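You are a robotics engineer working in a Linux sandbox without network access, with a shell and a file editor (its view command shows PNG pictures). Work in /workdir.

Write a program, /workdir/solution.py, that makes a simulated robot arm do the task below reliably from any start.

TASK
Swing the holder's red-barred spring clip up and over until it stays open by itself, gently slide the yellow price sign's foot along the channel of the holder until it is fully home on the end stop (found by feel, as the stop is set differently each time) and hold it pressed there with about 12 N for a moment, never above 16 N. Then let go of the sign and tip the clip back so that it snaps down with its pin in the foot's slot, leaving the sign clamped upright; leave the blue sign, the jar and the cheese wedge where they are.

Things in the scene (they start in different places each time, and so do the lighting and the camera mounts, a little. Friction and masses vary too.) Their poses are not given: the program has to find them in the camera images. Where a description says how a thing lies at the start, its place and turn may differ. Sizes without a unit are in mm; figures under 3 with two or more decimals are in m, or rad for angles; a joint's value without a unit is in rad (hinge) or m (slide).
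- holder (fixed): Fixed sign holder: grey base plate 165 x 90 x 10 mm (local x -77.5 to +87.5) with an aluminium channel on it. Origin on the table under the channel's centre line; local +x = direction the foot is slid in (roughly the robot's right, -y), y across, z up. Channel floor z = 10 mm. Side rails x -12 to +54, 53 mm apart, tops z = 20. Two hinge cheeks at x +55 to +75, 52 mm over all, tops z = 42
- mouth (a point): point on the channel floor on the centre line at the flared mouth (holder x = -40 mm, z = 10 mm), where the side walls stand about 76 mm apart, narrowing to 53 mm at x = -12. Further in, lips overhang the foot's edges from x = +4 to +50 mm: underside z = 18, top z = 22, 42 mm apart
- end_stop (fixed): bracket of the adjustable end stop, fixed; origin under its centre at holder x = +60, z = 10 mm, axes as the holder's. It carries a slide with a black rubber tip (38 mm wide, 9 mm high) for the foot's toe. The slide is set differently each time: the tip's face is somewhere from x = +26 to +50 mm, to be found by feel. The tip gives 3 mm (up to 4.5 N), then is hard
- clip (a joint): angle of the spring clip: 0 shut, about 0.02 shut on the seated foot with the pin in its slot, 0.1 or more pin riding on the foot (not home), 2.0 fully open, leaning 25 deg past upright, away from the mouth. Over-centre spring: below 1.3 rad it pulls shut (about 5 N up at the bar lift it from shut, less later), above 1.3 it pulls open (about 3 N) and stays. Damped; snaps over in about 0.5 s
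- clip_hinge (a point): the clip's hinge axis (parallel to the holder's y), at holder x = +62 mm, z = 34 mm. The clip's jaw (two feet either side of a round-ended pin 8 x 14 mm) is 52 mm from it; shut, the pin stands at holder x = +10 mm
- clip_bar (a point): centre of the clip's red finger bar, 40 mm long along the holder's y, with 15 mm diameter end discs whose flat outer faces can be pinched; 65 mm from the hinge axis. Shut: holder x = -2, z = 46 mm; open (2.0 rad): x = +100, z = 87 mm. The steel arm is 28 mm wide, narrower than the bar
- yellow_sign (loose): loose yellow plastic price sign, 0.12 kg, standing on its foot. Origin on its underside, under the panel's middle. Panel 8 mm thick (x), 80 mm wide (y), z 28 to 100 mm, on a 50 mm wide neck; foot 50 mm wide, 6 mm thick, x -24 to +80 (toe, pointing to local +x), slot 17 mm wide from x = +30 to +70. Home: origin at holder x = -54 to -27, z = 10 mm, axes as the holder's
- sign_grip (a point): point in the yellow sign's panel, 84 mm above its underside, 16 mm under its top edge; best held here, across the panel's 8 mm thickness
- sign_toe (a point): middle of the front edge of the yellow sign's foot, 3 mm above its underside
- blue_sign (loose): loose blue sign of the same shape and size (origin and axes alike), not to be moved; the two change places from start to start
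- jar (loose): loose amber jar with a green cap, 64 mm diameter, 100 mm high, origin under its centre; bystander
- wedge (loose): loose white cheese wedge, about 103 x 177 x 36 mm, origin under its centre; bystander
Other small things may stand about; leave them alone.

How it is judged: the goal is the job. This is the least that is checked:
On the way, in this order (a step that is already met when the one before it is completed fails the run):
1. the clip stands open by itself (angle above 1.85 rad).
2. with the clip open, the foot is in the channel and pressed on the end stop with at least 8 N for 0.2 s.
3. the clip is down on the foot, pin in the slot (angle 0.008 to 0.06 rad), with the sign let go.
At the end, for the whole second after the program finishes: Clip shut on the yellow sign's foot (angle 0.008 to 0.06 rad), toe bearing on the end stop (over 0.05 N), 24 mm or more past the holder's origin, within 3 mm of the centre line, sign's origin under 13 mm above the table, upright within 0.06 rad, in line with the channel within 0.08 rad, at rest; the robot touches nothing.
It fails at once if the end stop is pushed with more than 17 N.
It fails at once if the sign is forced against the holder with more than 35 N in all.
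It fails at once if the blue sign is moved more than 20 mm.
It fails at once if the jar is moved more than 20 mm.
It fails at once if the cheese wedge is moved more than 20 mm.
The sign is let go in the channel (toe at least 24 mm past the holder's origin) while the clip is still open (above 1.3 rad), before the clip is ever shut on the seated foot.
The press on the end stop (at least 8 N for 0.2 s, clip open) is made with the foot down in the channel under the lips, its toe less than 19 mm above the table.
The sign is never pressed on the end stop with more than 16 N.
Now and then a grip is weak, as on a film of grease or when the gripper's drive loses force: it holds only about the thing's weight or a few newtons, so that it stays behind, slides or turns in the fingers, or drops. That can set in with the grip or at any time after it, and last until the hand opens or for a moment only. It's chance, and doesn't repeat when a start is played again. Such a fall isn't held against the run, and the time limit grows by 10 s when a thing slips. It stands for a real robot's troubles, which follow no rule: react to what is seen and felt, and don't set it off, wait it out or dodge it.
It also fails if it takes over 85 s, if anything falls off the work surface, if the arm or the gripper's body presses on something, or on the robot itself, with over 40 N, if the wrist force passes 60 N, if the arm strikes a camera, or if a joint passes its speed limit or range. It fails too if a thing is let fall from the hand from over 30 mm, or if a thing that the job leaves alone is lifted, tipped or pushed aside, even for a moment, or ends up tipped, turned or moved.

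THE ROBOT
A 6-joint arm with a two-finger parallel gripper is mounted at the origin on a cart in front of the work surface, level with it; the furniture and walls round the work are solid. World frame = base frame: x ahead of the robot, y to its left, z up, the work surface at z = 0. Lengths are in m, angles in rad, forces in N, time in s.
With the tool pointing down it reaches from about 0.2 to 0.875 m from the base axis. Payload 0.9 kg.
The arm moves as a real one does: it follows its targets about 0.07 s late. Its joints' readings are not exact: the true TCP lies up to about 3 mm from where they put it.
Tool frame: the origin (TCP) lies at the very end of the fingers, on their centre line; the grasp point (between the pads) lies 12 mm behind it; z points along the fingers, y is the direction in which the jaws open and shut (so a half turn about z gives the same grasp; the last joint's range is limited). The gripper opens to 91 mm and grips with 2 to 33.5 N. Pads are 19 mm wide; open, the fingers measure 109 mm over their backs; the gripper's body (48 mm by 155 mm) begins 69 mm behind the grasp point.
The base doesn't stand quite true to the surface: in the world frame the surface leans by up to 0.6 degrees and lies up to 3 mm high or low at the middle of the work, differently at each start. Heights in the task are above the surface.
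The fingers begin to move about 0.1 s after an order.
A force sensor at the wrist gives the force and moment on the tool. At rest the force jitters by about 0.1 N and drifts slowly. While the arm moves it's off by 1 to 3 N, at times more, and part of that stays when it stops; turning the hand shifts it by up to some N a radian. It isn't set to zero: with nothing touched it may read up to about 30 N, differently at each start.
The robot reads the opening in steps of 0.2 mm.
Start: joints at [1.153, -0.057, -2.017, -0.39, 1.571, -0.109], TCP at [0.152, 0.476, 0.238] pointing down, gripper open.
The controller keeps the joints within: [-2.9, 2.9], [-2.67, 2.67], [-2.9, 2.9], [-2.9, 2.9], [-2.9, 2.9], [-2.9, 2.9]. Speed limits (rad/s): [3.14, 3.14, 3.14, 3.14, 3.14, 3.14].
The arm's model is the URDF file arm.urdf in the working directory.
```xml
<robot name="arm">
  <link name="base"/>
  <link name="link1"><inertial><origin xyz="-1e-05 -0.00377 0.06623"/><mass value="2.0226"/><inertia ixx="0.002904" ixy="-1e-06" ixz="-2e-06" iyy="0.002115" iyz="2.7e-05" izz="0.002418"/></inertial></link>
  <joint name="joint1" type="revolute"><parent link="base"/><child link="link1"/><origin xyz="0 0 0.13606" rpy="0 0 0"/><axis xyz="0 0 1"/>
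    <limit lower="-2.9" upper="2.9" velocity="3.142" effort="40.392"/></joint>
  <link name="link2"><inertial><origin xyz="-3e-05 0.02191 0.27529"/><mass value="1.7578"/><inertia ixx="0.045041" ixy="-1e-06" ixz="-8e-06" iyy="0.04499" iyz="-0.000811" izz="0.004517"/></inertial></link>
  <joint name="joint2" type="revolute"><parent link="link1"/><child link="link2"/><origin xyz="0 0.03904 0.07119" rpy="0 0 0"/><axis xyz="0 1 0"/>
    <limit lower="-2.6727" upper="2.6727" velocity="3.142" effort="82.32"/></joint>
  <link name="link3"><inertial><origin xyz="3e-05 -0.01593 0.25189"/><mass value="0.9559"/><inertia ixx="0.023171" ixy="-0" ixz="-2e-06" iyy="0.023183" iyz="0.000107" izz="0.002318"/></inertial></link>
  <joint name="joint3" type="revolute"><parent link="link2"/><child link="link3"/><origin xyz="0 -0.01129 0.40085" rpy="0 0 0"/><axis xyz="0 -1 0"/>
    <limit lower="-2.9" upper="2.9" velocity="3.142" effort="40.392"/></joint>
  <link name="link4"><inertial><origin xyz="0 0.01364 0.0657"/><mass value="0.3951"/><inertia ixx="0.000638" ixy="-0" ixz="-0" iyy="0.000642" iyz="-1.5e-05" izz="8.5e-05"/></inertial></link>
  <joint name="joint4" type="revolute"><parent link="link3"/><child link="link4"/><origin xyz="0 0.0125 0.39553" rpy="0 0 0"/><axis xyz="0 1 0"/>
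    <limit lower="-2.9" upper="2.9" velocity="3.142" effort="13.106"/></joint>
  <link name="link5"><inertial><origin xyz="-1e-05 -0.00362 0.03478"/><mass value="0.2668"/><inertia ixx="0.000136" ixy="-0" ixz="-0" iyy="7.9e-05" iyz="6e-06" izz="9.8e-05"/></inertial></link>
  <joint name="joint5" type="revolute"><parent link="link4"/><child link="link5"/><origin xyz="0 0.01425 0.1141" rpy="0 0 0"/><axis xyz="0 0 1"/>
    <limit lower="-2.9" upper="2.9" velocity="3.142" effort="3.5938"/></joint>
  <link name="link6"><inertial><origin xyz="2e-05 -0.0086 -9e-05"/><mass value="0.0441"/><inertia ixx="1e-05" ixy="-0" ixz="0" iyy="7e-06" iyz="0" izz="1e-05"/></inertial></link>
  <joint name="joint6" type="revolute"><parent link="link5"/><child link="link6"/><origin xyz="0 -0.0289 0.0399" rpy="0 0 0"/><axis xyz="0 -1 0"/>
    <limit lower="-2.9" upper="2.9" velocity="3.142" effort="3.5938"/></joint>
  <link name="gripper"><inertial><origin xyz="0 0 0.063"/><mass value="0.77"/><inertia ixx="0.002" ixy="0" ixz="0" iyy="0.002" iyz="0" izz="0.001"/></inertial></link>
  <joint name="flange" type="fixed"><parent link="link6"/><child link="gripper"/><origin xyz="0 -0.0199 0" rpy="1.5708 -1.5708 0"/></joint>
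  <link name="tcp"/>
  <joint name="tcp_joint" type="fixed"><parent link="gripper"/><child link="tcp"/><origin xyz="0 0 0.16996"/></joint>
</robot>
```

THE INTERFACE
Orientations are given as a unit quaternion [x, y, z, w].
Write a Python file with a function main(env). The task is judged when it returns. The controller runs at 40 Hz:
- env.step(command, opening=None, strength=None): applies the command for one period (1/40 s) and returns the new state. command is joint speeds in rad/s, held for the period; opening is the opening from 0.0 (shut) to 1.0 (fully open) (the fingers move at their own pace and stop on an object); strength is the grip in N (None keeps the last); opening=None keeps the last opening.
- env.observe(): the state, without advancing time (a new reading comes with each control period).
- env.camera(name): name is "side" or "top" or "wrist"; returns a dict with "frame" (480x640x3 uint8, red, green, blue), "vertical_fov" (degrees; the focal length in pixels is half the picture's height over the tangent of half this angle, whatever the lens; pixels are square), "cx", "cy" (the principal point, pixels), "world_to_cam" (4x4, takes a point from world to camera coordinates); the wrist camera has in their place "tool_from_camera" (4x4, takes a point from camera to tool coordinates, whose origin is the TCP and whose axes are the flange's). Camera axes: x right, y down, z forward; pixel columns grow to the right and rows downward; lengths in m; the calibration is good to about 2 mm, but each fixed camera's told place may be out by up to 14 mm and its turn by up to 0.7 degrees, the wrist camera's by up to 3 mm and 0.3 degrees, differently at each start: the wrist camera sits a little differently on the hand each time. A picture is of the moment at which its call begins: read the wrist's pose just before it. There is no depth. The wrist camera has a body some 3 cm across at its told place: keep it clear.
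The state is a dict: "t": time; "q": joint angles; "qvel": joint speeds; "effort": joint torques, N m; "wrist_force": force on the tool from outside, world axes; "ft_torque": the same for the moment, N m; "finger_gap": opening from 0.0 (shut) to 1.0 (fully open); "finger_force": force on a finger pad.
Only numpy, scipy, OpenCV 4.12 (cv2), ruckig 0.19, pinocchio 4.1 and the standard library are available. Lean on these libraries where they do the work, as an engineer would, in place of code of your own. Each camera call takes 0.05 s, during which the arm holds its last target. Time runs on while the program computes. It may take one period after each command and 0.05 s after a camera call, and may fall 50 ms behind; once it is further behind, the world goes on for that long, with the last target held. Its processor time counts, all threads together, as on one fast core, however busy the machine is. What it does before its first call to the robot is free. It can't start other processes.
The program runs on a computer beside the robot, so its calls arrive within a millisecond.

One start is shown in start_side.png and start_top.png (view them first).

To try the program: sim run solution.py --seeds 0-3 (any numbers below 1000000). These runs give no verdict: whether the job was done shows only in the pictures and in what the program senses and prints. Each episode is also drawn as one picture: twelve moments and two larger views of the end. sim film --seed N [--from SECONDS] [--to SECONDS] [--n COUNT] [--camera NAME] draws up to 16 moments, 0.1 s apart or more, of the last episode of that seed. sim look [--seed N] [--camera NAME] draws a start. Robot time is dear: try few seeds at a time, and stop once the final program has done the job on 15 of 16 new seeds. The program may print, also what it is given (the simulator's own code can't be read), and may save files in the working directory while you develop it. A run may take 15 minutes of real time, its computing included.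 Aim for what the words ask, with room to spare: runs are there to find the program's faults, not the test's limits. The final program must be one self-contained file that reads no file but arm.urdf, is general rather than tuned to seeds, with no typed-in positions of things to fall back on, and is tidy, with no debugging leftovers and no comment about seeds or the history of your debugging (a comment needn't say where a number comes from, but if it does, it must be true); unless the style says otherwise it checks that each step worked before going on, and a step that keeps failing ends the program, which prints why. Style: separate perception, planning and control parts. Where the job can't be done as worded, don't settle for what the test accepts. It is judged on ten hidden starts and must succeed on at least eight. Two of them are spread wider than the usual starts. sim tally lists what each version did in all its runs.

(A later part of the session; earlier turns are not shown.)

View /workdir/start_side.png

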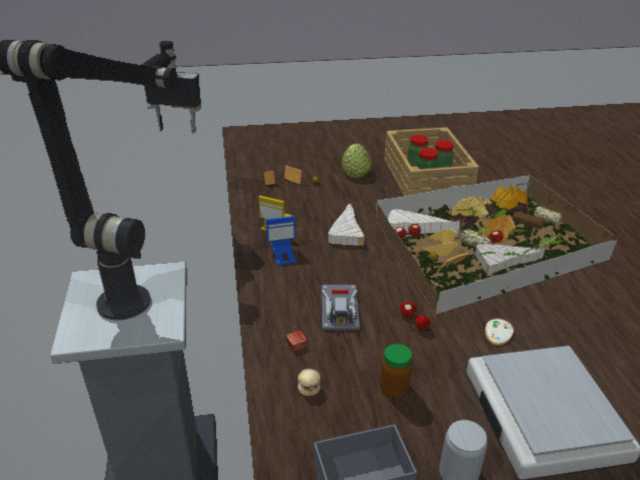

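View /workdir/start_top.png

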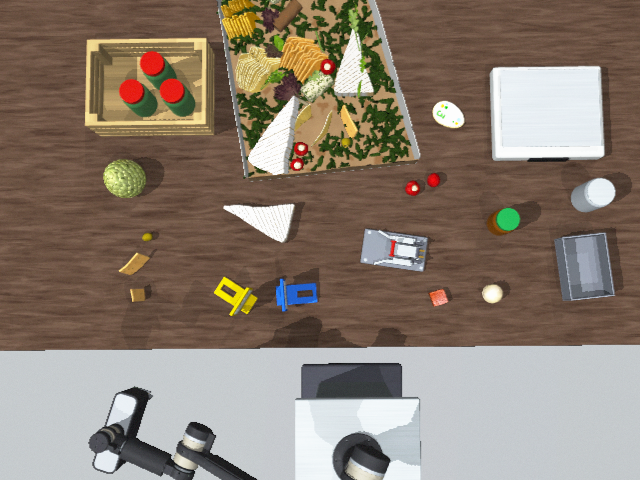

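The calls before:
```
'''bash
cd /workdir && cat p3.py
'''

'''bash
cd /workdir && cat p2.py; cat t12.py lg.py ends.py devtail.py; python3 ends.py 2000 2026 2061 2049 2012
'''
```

```text


# ----------------------------------------------------------------------------
# Control
# ----------------------------------------------------------------------------

PERIOD = 1 / 40
JOINT_SPEED = 2.2
JOINT_LIMITS = np.array([2.9, 2.67, 2.9, 2.9, 2.9, 2.9])


def yielding(force, dead_band, gain=0.0006, top_speed=0.005):
    """Speed at which to give way to a force."""
    return np.clip(gain * (force - np.clip(force, -dead_band, dead_band)), -top_speed, top_speed)


class Arm:
    """Cartesian motion of the hand, the gripper, and the robot's sensors."""

    def __init__(self, env):
        self.model = pin.buildModelFromUrdf("arm.urdf")
        self.data = self.model.createData()
        self.tcp = self.model.getFrameId("tcp")
        self.env = env
        self.camera_shift = np.eye(4)
        self.state = env.step(np.zeros(6))
        self.joints = np.array(self.state["q"])
        self.forces = deque(maxlen=8)
        self.wait(0.1)
        self.synchronise()
        self.tare()

    def synchronise(self):
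        """Take the joints' readings as their targets. Friction makes this exact only once the
        arm has moved and settled."""
        self.joints = np.array(self.env.observe()["q"])
        self.target = self.target_at(self.joints)

    def target_at(self, joints):
        hand = self.forward(joints)
        roll, pitch, _ = pin.rpy.matrixToRpy(hand[:3, :3])
        return hand_target(hand) + [0, 0, 0, 0, pitch, roll]

    def forward(self, joints):
        pin.framesForwardKinematics(self.model, self.data, np.asarray(joints, float))
        return self.data.oMf[self.tcp].homogeneous @ HAND_IN_TOOL

    def inverse(self, target, joints):
        goal = pose(*target)
        for _ in range(30):
            now = self.forward(joints)
            error = np.r_[goal[:3, 3] - now[:3, 3], pin.log3(goal[:3, :3] @ now[:3, :3].T)]
            if np.abs(error).max() < 1e-6 and (np.abs(joints) < JOINT_LIMITS - 0.02).all():
                return joints
            jacobian = pin.computeFrameJacobian(self.model, self.data, joints, self.tcp, pin.LOCAL_WORLD_ALIGNED)
            joints = joints + np.linalg.solve(jacobian, error)
        raise Failed(f"the hand cannot reach {np.round(target, 3)}")

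    def hand(self):
        return self.forward(self.env.observe()["q"])

    def gap(self):
        return self.state["finger_gap"] * FULL_OPENING

    def tare(self):
        self.zero = np.mean(self.forces, 0)

    def force(self, readings=2):
        """Force on the hand since the last tare, world axes, averaged over the last readings."""
        return np.mean(list(self.forces)[-readings:], 0) - self.zero

    def top_view(self):
        shot = self.env.camera("top")
        return View(shot, np.linalg.inv(shot["world_to_cam"]))

    def wrist_view(self):
        hand = self.hand()
        shot = self.env.camera("wrist")
        return View(shot, hand @ self.camera_shift @ HAND_IN_TOOL @ shot["tool_from_camera"])

    def step(self, joints, **gripper):
        self.state = self.env.step((joints - self.joints) / PERIOD, **gripper)
        self.joints = joints
        self.forces.append(np.array(self.state["wrist_force"]))

    def wait(self, seconds):
        for _ in range(round(seconds / PERIOD)):
            self.step(self.joints)

    def aim(self, target):
        """One period towards a target close to the last."""
        self.step(self.inverse(target, self.joints))
        self.target = target

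    def servo(self, velocity, pitch_rate=0.0):
        """One period at this world velocity of the hand."""
        self.aim(self.target + np.r_[velocity, 0, pitch_rate, 0] * PERIOD)

    def recoil(self):
        """Draw the target back to where the arm is, so that it stops pushing."""
        there = np.array(self.state["q"])
        count = 2 + int(np.abs(there - self.joints).max() / JOINT_SPEED / PERIOD)
        for joints in np.linspace(self.joints, there, count)[1:]:
            self.step(joints)
        self.target = self.target_at(there)

    def follow(self, targets, speed, limit=16.0, alarm=None):
        """Run through closely spaced targets.

        Brakes and returns False if alarm() goes off; fails if the force changes by more than the limit.
        """
        targets = np.vstack([self.target, targets])
        joints = [self.joints]
        for target in targets[1:]:
            joints.append(self.inverse(target, joints[-1]))
        steps = np.diff(targets, axis=0)
        cruise = np.maximum(np.linalg.norm(steps[:, :4] * [1, 1, 1, 0.08], axis=1) / speed,
                            np.abs(np.diff(joints, axis=0)).max(1) / JOINT_SPEED)
        marks = np.r_[0, np.cumsum(cruise + 1e-9)]
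        path = interpolate.make_interp_spline(marks, np.hstack([joints, targets]), k=1)

        timer, wish, now = ruckig.Ruckig(1, PERIOD), ruckig.InputParameter(1), ruckig.OutputParameter(1)
        wish.target_position = [marks[-1]]
        wish.max_velocity, wish.max_acceleration, wish.max_jerk = [1.0], [3.5], [25.0]
        start_force, undisturbed, result = self.force(), True, ruckig.Result.Working
        while result == ruckig.Result.Working:
            result = timer.update(wish, now)
            now.pass_to_input(wish)
            point = path(np.clip(now.new_position[0], 0, marks[-1]))
            self.target = point[6:]
            self.step(point[:6])
            if np.linalg.norm(self.force() - start_force) > limit:
                self.recoil()
                raise Failed("the hand met something on its way")
            if undisturbed and alarm and alarm():
                undisturbed = False
                wish.control_interface = ruckig.ControlInterface.Velocity
                wish.max_acceleration, wish.max_jerk = [8.0], [80.0]
        return undisturbed

    def move(self, target, speed=0.35, **options):
        """Straight move of the hand."""
        count = 2 + int(np.abs((target - self.target) / [0.01, 0.01, 0.01, 0.05, 0.05, 0.05]).max())
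        return self.follow(np.linspace(self.target, target, count)[1:], speed, **options)

    def move_to_height(self, z, speed=0.25, **options):
        return self.move(at_height(self.target, z), speed, **options)

    def touch_down(self, lowest, speed, force):
        """Lower the hand until it is held up with this force, and leave it resting there lightly.
        False if it gets down to the lowest height instead."""
        while self.force()[2] < force:
            if self.target[2] <= lowest:
                return False
            self.servo([0, 0, -speed])
        self.aim(at_height(self.target, min(self.hand()[2, 3], self.target[2] + 0.003)))
        return True

    def set_gap(self, gap, strength=None):
        self.step(self.joints, opening=gap / FULL_OPENING, strength=strength)

    def open_to(self, gap):
        self.set_gap(gap)
        for _ in range(40):
            if self.gap() > gap - 0.002:
                return
            self.wait(PERIOD)
        raise Failed("the fingers do not open")

    def ease_fingers(self, gap, speed):
        """Move the fingers slowly to this gap."""
        for value in np.linspace(self.gap(), gap, 2 + int(abs(gap - self.gap()) / speed / PERIOD)):
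            self.set_gap(value)

    def grip(self, width, strength):
        """Close gently on a thing of this width, centring on it by feel. True if it is between the pads."""
        self.ease_fingers(width + 0.002, 0.045)
        self.tare()
        self.set_gap(width - 0.002, strength)
        jaws = pose(*self.target)[:3, 0]
        for _ in range(18):
            self.servo(jaws * yielding(jaws @ self.force(), 1.0))
        self.set_gap(0.0)
        return abs(self.gap() - width) < 0.0015


# ----------------------------------------------------------------------------
# The job
# ----------------------------------------------------------------------------

TRAVEL_HEIGHT = 0.145          # TCP above the surface, clear of the signs and the jar
SIGN_GAP, BAR_GAP = 0.030, 0.054
SIGN_STRENGTH, BAR_STRENGTH = 33.5, 18.0
TOE_DOWN = 0.008               # pitch that keeps the toe under the lips although the surface leans
PRESS_FORCE = 12.0
REST_FORCE = 1.7               # left on the stop at letting go, so that the toe stays against it
CLIP_RELEASE = 0.95            # well inside the range where the spring pulls the clip shut
CLIP_RIDING = 0.075            # a reading above this means that the pin missed the slot
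SWING_RATE = 0.7               # mean, rad/s
TRIES = 4


def retry(what, action, recover=None):
    for attempt in range(1, TRIES + 1):
        try:
            if recover and attempt > 1:
                recover()
            return action()
        except Failed as trouble:
            print(f"{what}, try {attempt}: {trouble}")
    raise GaveUp(f"{what} failed {TRIES} times")


class Job:
    """The steps of the job, each with its check."""

    def __init__(self, arm):
        self.arm = arm
        self.top = arm.top_view()
        self.top_holder = find_holder(self.top)
        self.top_sign = find_sign(self.top)
        self.holder = self.top_holder
        self.sign = self.top_sign          # where the sign last stood
        self.clip = 0.0                    # the clip's angle at rest
        self.shut_reading = 0.0            # what the camera makes of the empty, shut clip
        self.planner = None
        self.in_hand = np.eye(4)           # the sign in the hand's frame
        self.held = None
        self.last_look = 0.0
        self.pressed = 0.0

    def run(self):
        retry("locating the holder", self.survey)
        retry("opening the clip", self.open_clip)
        retry("fetching the sign", self.fetch_sign)
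        retry("pressing the sign home", self.seat_sign, self.regrip_in_channel)
        retry("shutting the clip", self.shut_clip)
        self.inspect()

    # Looking

    def travel(self, target):
        """Up, if need be, and across to a target at travel height."""
        if self.arm.target[2] < target[2] - 0.01:
            self.arm.move_to_height(target[2])
        self.arm.move(target, 0.45)

    def still_view(self):
        self.arm.wait(0.25)
        return self.arm.wrist_view()

    def side_view(self):
        """The holder seen at a slant, which shows the height of the clip's bar."""
        self.arm.set_gap(FULL_OPENING)
        self.travel(hand_target(self.holder @ pose(0, 0.035, TRAVEL_HEIGHT)))
        return self.still_view()

    def survey(self):
        """Locate the holder, and the camera on the hand, from two views a quarter turn apart."""
        arm = self.arm
        side, side_hand = self.side_view(), arm.hand()
        rough = find_holder(side)
        arm.move(pinch_target(rough, 0.0, 0.075))
        self.holder, arm.camera_shift = survey_holder([side, self.still_view()], [side_hand, arm.hand()], rough)
        self.shut_reading = clip_angle(side, refit_holder(side, self.holder))
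        arm.set_gap(BAR_GAP)
        arm.wait(0.15)
        arm.synchronise()

    # The clip

    def swing_clip(self, end):
        """Pinch the bar, take it along its arc, let go, and see where the clip comes to rest."""
        arm = self.arm
        pinch = pinch_target(self.holder, self.clip)
        arm.set_gap(BAR_GAP)
        try:
            arm.move(at_height(pinch, arm.target[2]))
            arm.move(pinch, 0.15)
            if not arm.grip(BAR_LENGTH, BAR_STRENGTH):
                raise Failed("the bar is not between the pads")
            self.lead_bar(end, arm.target - pinch)
        except Failed as trouble:
            print(f"swinging the clip: {trouble}")
        arm.open_to(BAR_GAP)
        arm.move_to_height(self.holder[2, 3] + TRAVEL_HEIGHT)
        angle = clip_angle(self.still_view(), self.holder)
        self.clip = CLIP_OPEN if angle > CLIP_DEAD_CENTRE else 0.0
        return angle

    def lead_bar(self, end, offset):
        """Follow the bar's arc, giving way to forces along the hinge and along the clip's arm."""
        arm = self.arm
        for phase in np.linspace(0, np.pi, round(abs(end - self.clip) / SWING_RATE / PERIOD)):
            angle = self.clip + (end - self.clip) * (1 - np.cos(phase)) / 2
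            outward = self.holder[:3, :3] @ (bar_centre(angle) - HINGE) / np.linalg.norm(BAR_FROM_HINGE)
            for axis, dead_band in ((self.holder[:3, 1], 1.0), (outward, 3.0)):
                offset[:3] += axis * yielding(axis @ arm.force(), dead_band) * PERIOD
            arm.aim(pinch_target(self.holder, angle) + offset)
            if abs(arm.gap() - BAR_LENGTH) > 0.004:
                raise Failed("the bar slipped from the pads")
            if np.linalg.norm(arm.force()) > 30.0:
                raise Failed("the clip will not swing")

    def open_clip(self):
        angle = self.swing_clip(CLIP_OPEN - 0.12)
        if angle < CLIP_OPEN - 0.15:
            raise Failed(f"the clip stands at {angle:.2f} rad")

    def shut_clip(self):
        angle = self.swing_clip(CLIP_RELEASE)
        if angle > CLIP_DEAD_CENTRE:
            raise Failed(f"the clip stands at {angle:.2f} rad")

    # Fetching the sign

    def fetch_sign(self):
        """Bring the sign from the table to just above the floor of the channel's mouth."""
        for _ in range(2):
            self.look_at_sign()
            if self.planner is None:
                obstacles = ObstacleMap(self.top, self.top_holder, self.top_sign, self.holder, self.sign)
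                self.planner = CarryPlanner(obstacles, self.holder)
            turn = grip_turn(self.sign)
            route = self.planner.route(self.sign, turn)
            grasp = hand_target(self.sign @ pose(z=GRIP_HEIGHT, yaw=turn))
            self.arm.move(at_height(grasp, self.arm.target[2] - 0.02))
            self.arm.move(grasp, 0.12, limit=6.0)
            try:
                self.grip_sign(self.sign)
                self.carry(route, turn)
                if not turn:
                    return self.line_up()
            except Failed:
                self.return_to_free_spot(route, turn)
                self.put_down(turn)
                raise
            self.put_down(turn)
        raise Failed("the sign still faces the wrong way for the wrist")

    def look_at_sign(self):
        self.arm.set_gap(SIGN_GAP)
        self.travel(hand_target(self.sign @ pose(z=TRAVEL_HEIGHT - 0.005, yaw=grip_turn(self.sign))))
        self.sign = find_sign(self.still_view(), self.holder[2, 3])

    def grip_sign(self, sign):
        """Close on the panel, and note how the sign sits in the hand."""
        if not self.arm.grip(PANEL_THICKNESS, SIGN_STRENGTH):
            raise Failed("the panel is not between the pads")
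        local = np.linalg.inv(self.arm.hand()) @ sign
        self.in_hand = pose(0, *local[1:3, 3], np.pi * round(yaw_of(local) / np.pi))
        view = self.arm.wrist_view()
        self.held = HeldSign(view, self.measure_sign(view))

    def measure_sign(self, view):
        hand = self.arm.hand()
        sign, share = fit_sign(view, hand @ self.in_hand, (10, 4, 2), [0.002, 0.005, 0.002, 0.02, 0.005, 0.02])
        if share < 0.35:
            raise Failed("the sign is not where it should be in the hand")
        self.in_hand = np.linalg.inv(hand) @ sign
        return sign

    def grip_feels_loose(self):
        return (abs(self.arm.gap() - PANEL_THICKNESS) > 0.0015
                or self.arm.state["finger_force"] < 0.3 * SIGN_STRENGTH)

    def sign_slipping(self):
        """Feels the grip at every call, and looks at the sign a few times a second."""
        if self.grip_feels_loose():
            return True
        if self.arm.state["t"] - self.last_look < 0.3:
            return False
        self.last_look = self.arm.state["t"]
        return self.held.has_moved(self.arm.wrist_view())

    def carry(self, route, turn):
        targets = route_targets(route, turn)
        if not (self.arm.move(targets[0], 0.1, alarm=self.sign_slipping)
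                and self.arm.follow(targets[1:], 0.16, alarm=self.sign_slipping)):
            raise Failed("the grip on the sign does not hold")

    def line_up(self):
        """Lower the foot into the mouth, in line with the channel."""
        arm = self.arm
        arm.move_to_height(min(arm.target[2], self.holder[2, 3] + HOLDER_CARRY + GRIP_HEIGHT), 0.1, limit=5.0)
        view = self.still_view()
        if self.held.has_moved(view):
            raise Failed("the sign moved in the fingers")
        along = (np.linalg.inv(self.holder) @ self.measure_sign(view))[0, 3]
        goal = self.channel_target(along, 0.006)
        arm.move(at_height(goal, arm.target[2]), 0.05, limit=5.0)
        arm.move(goal, 0.05, limit=5.0)
        arm.wait(0.2)
        arm.tare()

    def channel_target(self, along, above):
        """Hand target that puts the held sign on the channel's centre line."""
        level = pose(*self.in_hand[:3, 3], yaw_of(self.in_hand))
        target = hand_target(self.holder @ pose(along, 0, FLOOR + above) @ np.linalg.inv(level))
        return target + [0, 0, 0, 0, TOE_DOWN, 0]

    def return_to_free_spot(self, route, turn):
        """If the sign is over the holder or another thing, go back along the route to open table."""
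        arm = self.arm
        targets, places = route_targets(route, turn), route[:, [0, 1, 3]]
        here = np.linalg.norm((targets - arm.target) * [1, 1, 0, 0.1, 0, 0], axis=1).argmin()
        off_plate = self.planner.plate_distance(places) > 0.005
        free = np.flatnonzero((off_plate & (self.planner.clearance(places) > 0.002))[:here + 1])
        spot = free.max(initial=0)
        if spot == here or arm.gap() < PANEL_THICKNESS / 2:
            return
        if not off_plate[here] and arm.target[2] < self.holder[2, 3] + 2 * HOLDER_CARRY + GRIP_HEIGHT:
            self.rest_sign(self.holder[2, 3] + FLOOR)
            arm.ease_fingers(0.02, 0.03)
            arm.grip(PANEL_THICKNESS, SIGN_STRENGTH)
            arm.move_to_height(max(arm.target[2] + HOLDER_CARRY, targets[here, 2]), 0.1)
        way_back = targets[spot:here + 1][::-1]
        way_back[:, 2] = arm.target[2]
        arm.move(way_back[0], 0.1)
        arm.follow(way_back[1:], 0.12)

    def rest_sign(self, surface):
        """Lower the hand until the sign, however it now sits in the fingers, bears on something."""
        self.arm.wait(0.2)
        self.arm.tare()
        self.arm.touch_down(surface + GRIP_HEIGHT - 0.003, 0.025, 2.5)

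    def put_down(self, turn):
        arm = self.arm
        if arm.gap() > PANEL_THICKNESS / 2:
            self.rest_sign(self.sign[2, 3] - 0.004)
        arm.ease_fingers(0.014, 0.02)
        arm.open_to(SIGN_GAP)
        self.sign = pose(*arm.target[:2], self.sign[2, 3], arm.target[3] - turn)

    # Seating the sign

    def seat_sign(self):
        if not self.arm.touch_down(self.channel_target(0.0, -0.007)[2], 0.007, 1.5):
            raise Failed("the foot does not bear on the channel floor")
        self.slide_to_stop()
        sliding_height = self.arm.target[2]
        self.press()
        self.ease_off(REST_FORCE, sliding_height)
        self.let_go()

    def toe(self):
        """Holder x of the held sign's toe."""
        return apply(np.linalg.inv(self.holder) @ self.arm.hand() @ self.in_hand, [TOE, 0, 0.003])[0]

    def resistance(self, readings=2):
        """Force against the sliding."""
        return -self.holder[:3, 0] @ self.arm.force(readings)

    def glide(self, speed, ceiling=np.inf):
        """One period along the channel, giving way to its walls and bearing lightly on its floor.

        The hand sinks towards the ceiling if it is above it. The wrist bends under the pushing
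        force, so the hand's pitch is held by feedback.
        """
        arm = self.arm
        _, side, up = self.holder[:3, :3].T @ arm.force()
        rise = min(yielding(up - 1.0, 1.2), 2.5 * (ceiling - arm.target[2]))
        pitch = arm.target_at(arm.state["q"])[4]
        arm.servo(self.holder[:3, :3] @ [speed, yielding(side, 1.2), rise], 5.0 * (TOE_DOWN - pitch))

    def push(self, speed):
        self.glide(speed)
        if self.grip_feels_loose():
            raise Failed("the grip is giving way")

    def slide_to_stop(self):
        """Slide up to the stop's range, zero the force there, and feel on slowly for the stop."""
        if self.toe() < STOP_RANGE[0] - 0.007:
            while self.toe() < STOP_RANGE[0] - 0.007:
                self.push(0.02)
                if self.resistance() > 5.0:
                    raise Failed("the foot catches in the channel")
            self.arm.wait(0.3)
            self.arm.zero -= self.holder[:3, 0] * self.resistance(6)
        while self.resistance() < 2.5:
            self.push(0.008)
            if self.toe() > STOP_RANGE[1] + STOP_TRAVEL + 0.005:
                raise Failed("the end stop cannot be felt")

    def press(self):
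        """Bring the force on the stop to its value and keep it there for a moment."""
        start, held = self.toe(), 0.0
        for _ in range(round(8.0 / PERIOD)):
            error = PRESS_FORCE - self.resistance()
            self.push(np.clip(0.0025 * error, -0.01, 0.005))
            held = held + PERIOD if abs(error) < 0.8 else 0.0
            if held >= 0.7:
                self.pressed = self.resistance(8)
                return
            if self.resistance() < 4.0:
                start = min(self.toe(), STOP_RANGE[1])
            if self.toe() - start > 0.009:
                break
        raise Failed("the sign gives way before the force is reached")

    def ease_off(self, force, ceiling=np.inf):
        """Back away until no more than this force is left on the stop."""
        for _ in range(round(4.0 / PERIOD)):
            excess = self.resistance(3) - force
            if excess < 0:
                return
            self.glide(-np.clip(0.002 * excess, 0.002, 0.008), ceiling)

    def let_go(self):
        """Open slowly, so that the stop's spring cannot throw the sign back, and check that it stayed."""
        arm = self.arm
        before = self.measure_sign(arm.wrist_view())
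        bearing = self.resistance(4)
        arm.ease_fingers(PANEL_THICKNESS + 2 * STOP_TRAVEL + 0.001, 0.004)
        arm.open_to(SIGN_GAP)
        self.sign = self.standing_in_channel(arm.wrist_view(), before)
        shift = (np.linalg.inv(before) @ self.sign)[0, 3]
        if bearing - self.resistance(8) < 0.5:
            raise Failed("the toe was no longer bearing on the stop")
        if abs(shift) > STOP_TRAVEL + 0.0005:
            raise Failed(f"the sign moved {1000 * shift:.1f} mm as it was let go")
        arm.move_to_height(self.holder[2, 3] + TRAVEL_HEIGHT)

    def standing_in_channel(self, view, guess):
        """The sign's pose near the guess. The lips hide the foot's edges but also keep it from
        rolling, so roll is left out of the fit."""
        upright = pose(*guess[:3, 3], yaw_of(guess))
        sign, share = fit_sign(view, upright, (6, 3, 2), [0.003, 0.002, 0.0005, 0.01, 0.01, 0.0])
        if share < 0.25 or sign[2, 2] < np.cos(0.06):
            raise Failed("the sign does not stand upright in the channel")
        return sign

    def regrip_in_channel(self):
        """Let the sign settle on the channel floor and take it afresh, clear of the stop."""
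        arm = self.arm
        self.ease_off(0.7)
        arm.ease_fingers(0.014, 0.015)
        arm.open_to(SIGN_GAP)
        along = (np.linalg.inv(self.holder) @ arm.hand())[0, 3]
        self.in_hand = pose(z=-GRIP_HEIGHT)
        arm.move(self.channel_target(along - 0.003, 0.0), 0.05)
        self.grip_sign(self.holder @ pose(along, 0, FLOOR))

    # The result

    def inspect(self):
        view = self.side_view()
        holder = refit_holder(view, self.holder)
        angle = clip_angle(view, holder) - self.shut_reading
        sign = self.standing_in_channel(view, self.sign)
        toe = apply(np.linalg.inv(holder) @ sign, [TOE, 0, 0])[0]
        if angle > CLIP_RIDING:
            raise GaveUp(f"the clip's pin rides on the foot ({angle:.2f} rad)")
        if (np.linalg.inv(self.sign) @ sign)[0, 3] < -0.004:
            raise GaveUp("the sign has left the end stop")
        print(f"done: pressed with {self.pressed:.1f} N, toe at {1000 * toe:.0f} mm, clip at {angle:.2f} rad")


def main(env):
    try:
        Job(Arm(env)).run()
    except (Failed, GaveUp) as reason:
        print(f"stopped: {reason}")
```

```text


# ----------------------------------------------------------------------------
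# Planning
# ----------------------------------------------------------------------------
# The hand's frame is at the TCP with z up and x along the jaws' travel; the camera is on its
# +y side. A hand target is (x, y, z, yaw, pitch, roll). A place of the sign is (x, y, yaw).

HAND_IN_TOOL = np.array([[0, 1, 0, 0], [1, 0, 0, 0], [0, 0, -1, 0], [0, 0, 0, 1]], float)
SHOULDER_OFFSET = 0.0545       # sideways offset of the wrist from the base axis, as in the URDF
WRIST_LIMIT = 2.78
GRIP_HEIGHT = 0.060            # sign z of the TCP: the pads then span the advised grip point
LOW_CARRY = 0.012              # foot above the surface, so that a slipping sign lands on its foot
HOLDER_CARRY = 0.029           # clears the rails and lips
HIGH_CARRY = 0.125             # clears the other sign
CARRY_MARGIN = 0.012


def wrist_angle(x, y, yaw):
    """Angle of the last joint with the hand pointing down."""
    return np.arctan2(y, x) - np.arcsin(SHOULDER_OFFSET / np.hypot(x, y)) - yaw - np.pi / 2


def hand_target(frame):
    """Target for the hand at this frame, its yaw on the turn the last joint can reach."""
    x, y, z = frame[:3, 3]
    wrist = wrist_angle(x, y, yaw_of(frame))
    return np.array([x, y, z, yaw_of(frame) + wrist - wrap(wrist), 0.0, 0.0])


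def at_height(target, z):
    return np.r_[target[:2], z, target[3:]]


def route_targets(route, turn):
    """Hand targets that take the held sign along a route."""
    return np.column_stack([route + [0, 0, GRIP_HEIGHT, turn], np.zeros((len(route), 2))])


def grip_turn(sign):
    """0 if the sign can be gripped the way round it must be put in, else half a turn."""
    wrist = wrap(wrist_angle(*sign[:2, 3], yaw_of(sign)))
    return 0.0 if abs(wrist) < WRIST_LIMIT else np.pi


def pinch_target(holder, angle, above=0.0):
    """Hand target with the pads on the bar's end discs, the camera away from the mouth."""
    x, y, z = bar_centre(angle)
    return hand_target(holder @ pose(x, y, z - PAD_CENTRE + above, -np.pi / 2))


class CarryPlanner:
    """Routes for the hanging sign: just above the surface and round things wherever possible."""
    STEP = np.array([0.0125, 0.0125, np.radians(15)])
    TURN_RADIUS = 0.07

    def __init__(self, obstacles, holder):
        self.obstacles, self.holder = obstacles, holder
        rim = []
        for box in SIGN_FOOTPRINT:
            a, b, d, c = corners(box[:2])
            for start, end in ((a, b), (b, c), (c, d), (d, a)):
                rim.extend(np.linspace(start, end, int(np.linalg.norm(end - start) / 0.012) + 1, False))
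        self.rim = np.array(rim) @ [1, 1j]

    def rim_at(self, places):
        points = (places[..., 0] + 1j * places[..., 1])[..., None] + np.exp(1j * places[..., 2:]) * self.rim
        return np.stack([points.real, points.imag], -1)

    def clearance(self, places):
        return self.obstacles.at(self.rim_at(places)).min(-1)

    def plate_distance(self, places):
        local = (self.rim_at(places) - self.holder[:2, 3]) @ self.holder[:2, :2]
        return np.linalg.norm(local - np.clip(local, *PLATE[0, :2].T), axis=-1).min(-1)

    def gate(self):
        """Where to lower the foot into the mouth: as far out as the neighbours allow."""
        places = np.array([hand_target(self.holder @ pose(toe - TOE))[[0, 1, 3]]
                           for toe in np.arange(-0.030, -0.002, 0.003)])
        room = np.minimum(self.clearance(places), 0.015)
        return places[room.argmax() if room.max() > 0.005 else -1]

    def route(self, sign, turn):
        """Rows of (x, y, z, yaw) for the sign's origin.

        They lead to above the gate, or, for a sign gripped with a turn, to above the nearest
        free spot where it can be gripped the right way round.
        """
        start = hand_target(sign @ pose(yaw=turn))[[0, 1, 3]] - [0, 0, turn]
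        goal = start if turn else self.gate()
        slack = np.array([0.22, 0.12, 1.0])
        first = np.floor((np.minimum(start, goal) - slack - start) / self.STEP).astype(int)
        last = np.ceil((np.maximum(start, goal) + slack - start) / self.STEP).astype(int)
        nodes = start + np.moveaxis(np.indices(last - first + 1), 0, -1) * self.STEP + first * self.STEP
        room = np.array([self.clearance(row) for row in nodes])
        wrist = wrist_angle(nodes[..., 0], nodes[..., 1], nodes[..., 2])
        offsets = np.linalg.norm((nodes - goal) * [1, 1, self.TURN_RADIUS], axis=-1)
        if turn:
            goals = (np.abs(wrap(wrist)) < WRIST_LIMIT - 0.2) & (room > 0.015) & (offsets < 0.15)
            goals &= np.array([self.plate_distance(row) for row in nodes]) > 0.03
            if not goals.any():
                raise Failed("there is no room to turn the sign round")
        else:
            goals = offsets == offsets.min()

        margin = min(CARRY_MARGIN, 0.8 * room[tuple(-first)], 0.8 * room[goals].max())
        free = (room >= max(margin, 0.002)) & (np.abs(wrist - turn) < WRIST_LIMIT + 0.02)
        places = self.search(nodes, free, 1 + (0.025 / (room + 1e-3)) ** 2, tuple(-first), goals)
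        if places is not None:
            places = self.smooth(places if turn else np.vstack([places, goal]))
        if places is None or self.clearance(places).min() < 0.8 * margin:
            end = nodes[goals][offsets[goals].argmin()] if turn else goal
            places, lift = np.linspace(start, end, 40), HIGH_CARRY
        else:
            lift = np.interp(self.plate_distance(places), [0.015, 0.06], [HOLDER_CARRY, LOW_CARRY])
            lift = ndimage.gaussian_filter1d(ndimage.maximum_filter1d(lift, 5), 2, mode="nearest")
        surface = np.linspace(sign[2, 3], sign[2, 3] if turn else self.holder[2, 3], len(places))
        return np.column_stack([places[:, :2], surface + lift, places[:, 2]])

    def search(self, nodes, free, cost, start, goals):
        """Cheapest chain of free lattice nodes from the start to any goal, or None."""
        index = np.arange(free.size, dtype=np.int32).reshape(free.shape)
        tails, heads, weights = [], [], []
        for move in ((1, 0, 0), (0, 1, 0), (1, 1, 0), (1, -1, 0), (0, 0, 1),
                     (1, 0, 1), (1, 0, -1), (0, 1, 1), (0, 1, -1)):
            tail = tuple(slice(max(-m, 0), n - max(m, 0)) for m, n in zip(move, free.shape))
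            head = tuple(slice(max(m, 0), n - max(-m, 0)) for m, n in zip(move, free.shape))
            both = free[tail] & free[head]
            length = np.linalg.norm(move * self.STEP * [1, 1, self.TURN_RADIUS])
            tails.append(index[tail][both])
            heads.append(index[head][both])
            weights.append(length * (cost[tail] + cost[head])[both] / 2)
        graph = sparse.csr_matrix((np.concatenate(weights), (np.concatenate(tails), np.concatenate(heads))),
                                  shape=(free.size, free.size))
        totals, previous = dijkstra(graph, directed=False, indices=index[start], return_predecessors=True,
                                    limit=2.5)
        chain = [index[goals][totals[index[goals]].argmin()]]
        if np.isinf(totals[chain[0]]):
            return None
        while previous[chain[-1]] >= 0:
            chain.append(previous[chain[-1]])
        return nodes.reshape(-1, 3)[chain[::-1]]

    @staticmethod
    def smooth(places):
        knots = np.linspace(0, len(places) - 1, 2 * len(places))
        dense = np.column_stack([np.interp(knots, np.arange(len(places)), column) for column in places.T])
        padded = np.pad(dense, ((12, 12), (0, 0)), "reflect", reflect_type="odd")
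        return ndimage.gaussian_filter1d(padded, 2.2, axis=0)[12:-12]
from lg import *
np.set_printoptions(precision=2); rng=np.random.default_rng(1)
fs=S.fit_sign; rec=[]
def spy(*a):
    r=fs(*a); rec.append(r[1]); return r
S.fit_sign=spy
yy,xx=np.mgrid[:480,:640]
def haze(f,k):
    if not k: return f
    f=f.astype(np.float32); w=k*np.exp(-((xx-330)**2+(yy-270)**2)/2/130**2)[...,None]
    return np.clip(f*(1-w*.6)+w*(.6*cv2.GaussianBlur(f,(0,0),35)+110),0,255).astype(np.uint8)
for k in (0,.35,.6):
  print('haze',k)
  for n in range(3,14):
    shots,L,H,ih,cs=load(n); hand=lambda c:fk(c['q'])@S.HAND_IN_TOOL
    def view(c,cs=cs): return S.View(dict(c,frame=haze(c['frame'],k)),hand(c)@cs@S.HAND_IN_TOOL@c['tool_from_camera'])
    try:
        a=view(shots[1],np.eye(4)); r=S.find_holder(a)
        if n==13: print(n,'found',S.clip_angle(a,r)); continue
        T,_=S.survey_holder([a,view(shots[2],np.eye(4))],[hand(shots[1]),hand(shots[2])],r)
        o=S.clip_angle(view([s for s in shots if 'open_clip' in s['who']][-1]),H); sh=S.clip_angle(view([s for s in shots if 'shut_clip' in s['who']][-1]),H)
        rec.clear(); Y=S.find_sign(view([s for s in shots if 'look_at_sign' in s['who']][-1]),H[2,3]); q=max(rec); rec.clear()
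        i=max(i for i,s in enumerate(shots) if s['who']=='fetch_sign/grip_sign'); v=view(shots[i]); Y2,_=S.fit_sign(v,Y,(10,4,2),[.002,.005,.002,.02,.005,.02]); h=S.HeldSign(v,Y2); m=[]
        for s in shots[i+1:]:
            if 'fetch' in s['who']: v=view(s); d,f=S.nearest_edges(v,v.yellow(),h.pixels,h.normals,4); m.append(np.mean(f&(np.abs(d)<1.5)))
        G=[s for s in shots if 'let_go' in s['who']][-2:]; b4,_=S.fit_sign(view(G[0]),hand(G[0])@ih,(10,4,2),[.002,.005,.002,.02,.005,.02])
        af=S.Job.standing_in_channel(None,view(G[1]),b4); e=view(shots[-1]); S.Job.standing_in_channel(None,e,af)
        print(n,(T-H)[:3,3]*1e3,'open %.2f shut %.2f final %.3f'%(o,sh,S.clip_angle(e,S.refit_holder(e,H))-S.clip_angle(a,S.refit_holder(a,H))),'sign %.2f z %.1f held %.2f'%(q,(Y-H)[2,3]*1e3,min(m)),np.array(rec))
    except S.Failed as e: print(n,'FAIL',e)
sh,_=pickle.load(open('d/p1.pkl','rb'))
for k in (0,.4):
  B=[];hi=0
  for s in range(0,240,1 if k==0 else 4):
    c=dict(sh[0],frame=haze(cv2.imread(f'tops/{s}.png')[...,::-1].copy(),k)); v=S.View(c,np.linalg.inv(c['world_to_cam'])); rec.clear()
    try:
        H=S.find_holder(v); Y=S.find_sign(v); B.append(sorted(rec+[0])[::-1][:2]); hi+=S.CarryPlanner(S.ObstacleMap(v,H,Y,H,Y),H).route(Y,S.grip_turn(Y))[:,2].max()>.1
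    except S.Failed as e: print(s,e)
  B=np.array(B); print('top haze',k,len(B),B[:,0].min(),B[:,1].max(),'high',hi)
import sys,pickle,numpy as np,cv2
import solution as S
from base import fk
np.set_printoptions(precision=2,suppress=True,linewidth=200,floatmode='fixed',sign=' ')
def load(n): return pickle.load(open(f'd/r{n}.pkl','rb'))
if __name__=='__main__':
    shots,L,H,ih,cs=load(sys.argv[1]); Hi=np.linalg.inv(H)
    if len(sys.argv)==2:
        print(H[:3,3]*1000,S.yaw_of(H),ih[:3,3]*1000,cs[:3,3]*1000); w=None
        for l in L:
            k='/'.join(l['who'].split('/')[:3])
            if k!=w: w=k; print('%.2f'%l['t'],w)
    else:
        a,b,st=float(sys.argv[2]),float(sys.argv[3]),int(sys.argv[4])
        LL=[l for l in L if a<=l['t']<=b]; f0=np.mean([l['wrist_force'] for l in LL[:3]],0); m0=np.mean([l['ft_torque'] for l in LL[:3]],0)
        for l in LL[::st]:
            T=Hi@fk(l['q'])@S.HAND_IN_TOOL
            print('%.2f'%l['t'],T[:3,3]*1000,'pitch %5.1f'%(-T[2,0]*1000),'F',Hi[:3,:3]@(l['wrist_force']-f0),'M',Hi[:3,:3]@(l['ft_torque']-m0),'gap %.1f ff %.1f e5 %.2f'%(l['finger_gap']*91,l['finger_force'],l['effort'][4]),l['who'].split('/')[-1])
import cv2,numpy as np,sys,glob
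o=[]
for s in sys.argv[1:]:
    f=sorted(glob.glob(f'pics/film_*_{s}.png'),key=lambda p:int(p.split('_')[1]))[-1]; im=cv2.imread(f)
    a=cv2.resize(im[845:1035,170:450],(476,323),interpolation=cv2.INTER_CUBIC); a=(255*(a/255)**.7).astype(np.uint8); b=cv2.resize(im[800:1020,680:1130],(476,233))
    t=np.vstack([a,b]); cv2.putText(t,s,(5,22),0,.8,(0,255,0),2); o.append(t)
cv2.imwrite('m.png',np.vstack([np.hstack(o[k:k+4]) for k in range(0,len(o),4)]))


FAULTS=[]
_main = main
def main(env):
    import pickle, time, sys, traceback, os
    class P:
        log=[]; shots=[]; weak=None; w0=''; t0=0
        def who(s):
            f=sys._getframe(2); n=[]
            while f:
                if type(f.f_locals.get('self')).__name__=='Job': n.append(f.f_code.co_name)
                f=f.f_back
            return '/'.join(n[::-1][1:])
        def step(s,c,**k):
            w=s.who(); t=env.observe()['t']
            if w!=s.w0 and not (w.startswith(s.w0) or s.w0.startswith(w)): s.w0=w; s.t0=t
            if len(w)>len(s.w0) and 'slipping' not in w: s.w0=w; s.t0=t
            if s.weak and (k.get('opening') or 0)*91>s.weak[0]+4: s.weak=None
            elif not s.weak and FAULTS and jobs and FAULTS[0][0] in w and FAULTS[0][1](jobs[0],t-s.t0):
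                s.weak=FAULTS.pop(0)[2]; print('INJECT',w,round(t,2))
            if s.weak: k=dict(opening=s.weak[1]/91,strength=s.weak[2])
            st=env.step(c,**k)
            if s.weak and s.weak[1]: st=dict(st,finger_force=33.5)
            s.log.append(dict(st,cmd=np.array(c),k=k,who=s.who())); return st
        def observe(s): return env.observe()
        def camera(s,n):
            st=env.observe(); c=env.camera(n); s.shots.append(dict({k:v for k,v in c.items() if k!='frame'},frame=np.array(c['frame']),q=st['q'],t=st['t'],who=s.who())); return c
    p=P(); np.set_printoptions(precision=4,suppress=True,linewidth=160)
    jobs=[]; init=Job.__init__
    def hook(self,arm): jobs.append(self); init(self,arm)
    Job.__init__=hook
    global fit_sign
    fs=fit_sign; rec=[]
    def spy(*a):
        r=fs(*a); w=sys._getframe(1).f_code.co_name
        if p.log[-1]['t']>1: rec.append('%s %.2f/%.3f'%(w[:5],r[1],np.arccos(min(1,r[0][2,2]))))
        return r
    fit_sign=spy
    try: _main(p)
    except Exception: print(traceback.format_exc())
    fit_sign=fs; Job.__init__=init; print(' | '.join(rec))
    print('program end',env.observe()['t'])
    j=jobs[0]
    n=len([f for f in os.listdir('d') if f.startswith('r')])
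    pickle.dump((p.shots,p.log,j.holder,j.in_hand,j.arm.camera_shift),open(f'd/r{n}.pkl','wb')); print('log',n)
Traceback (most recent call last):
  File "/workdir/ends.py", line 7, in <module>
    cv2.imwrite('m.png',np.vstack([np.hstack(o[k:k+4]) for k in range(0,len(o),4)]))
                        ~~~~~~~~~^^^^^^^^^^^^^^^^^^^^^^^^^^^^^^^^^^^^^^^^^^^^^^^^^^
ValueError: all the input array dimensions except for the concatenation axis must match exactly, but along dimension 1, the array at index 0 has size 1904 and the array at index 1 has size 476
```

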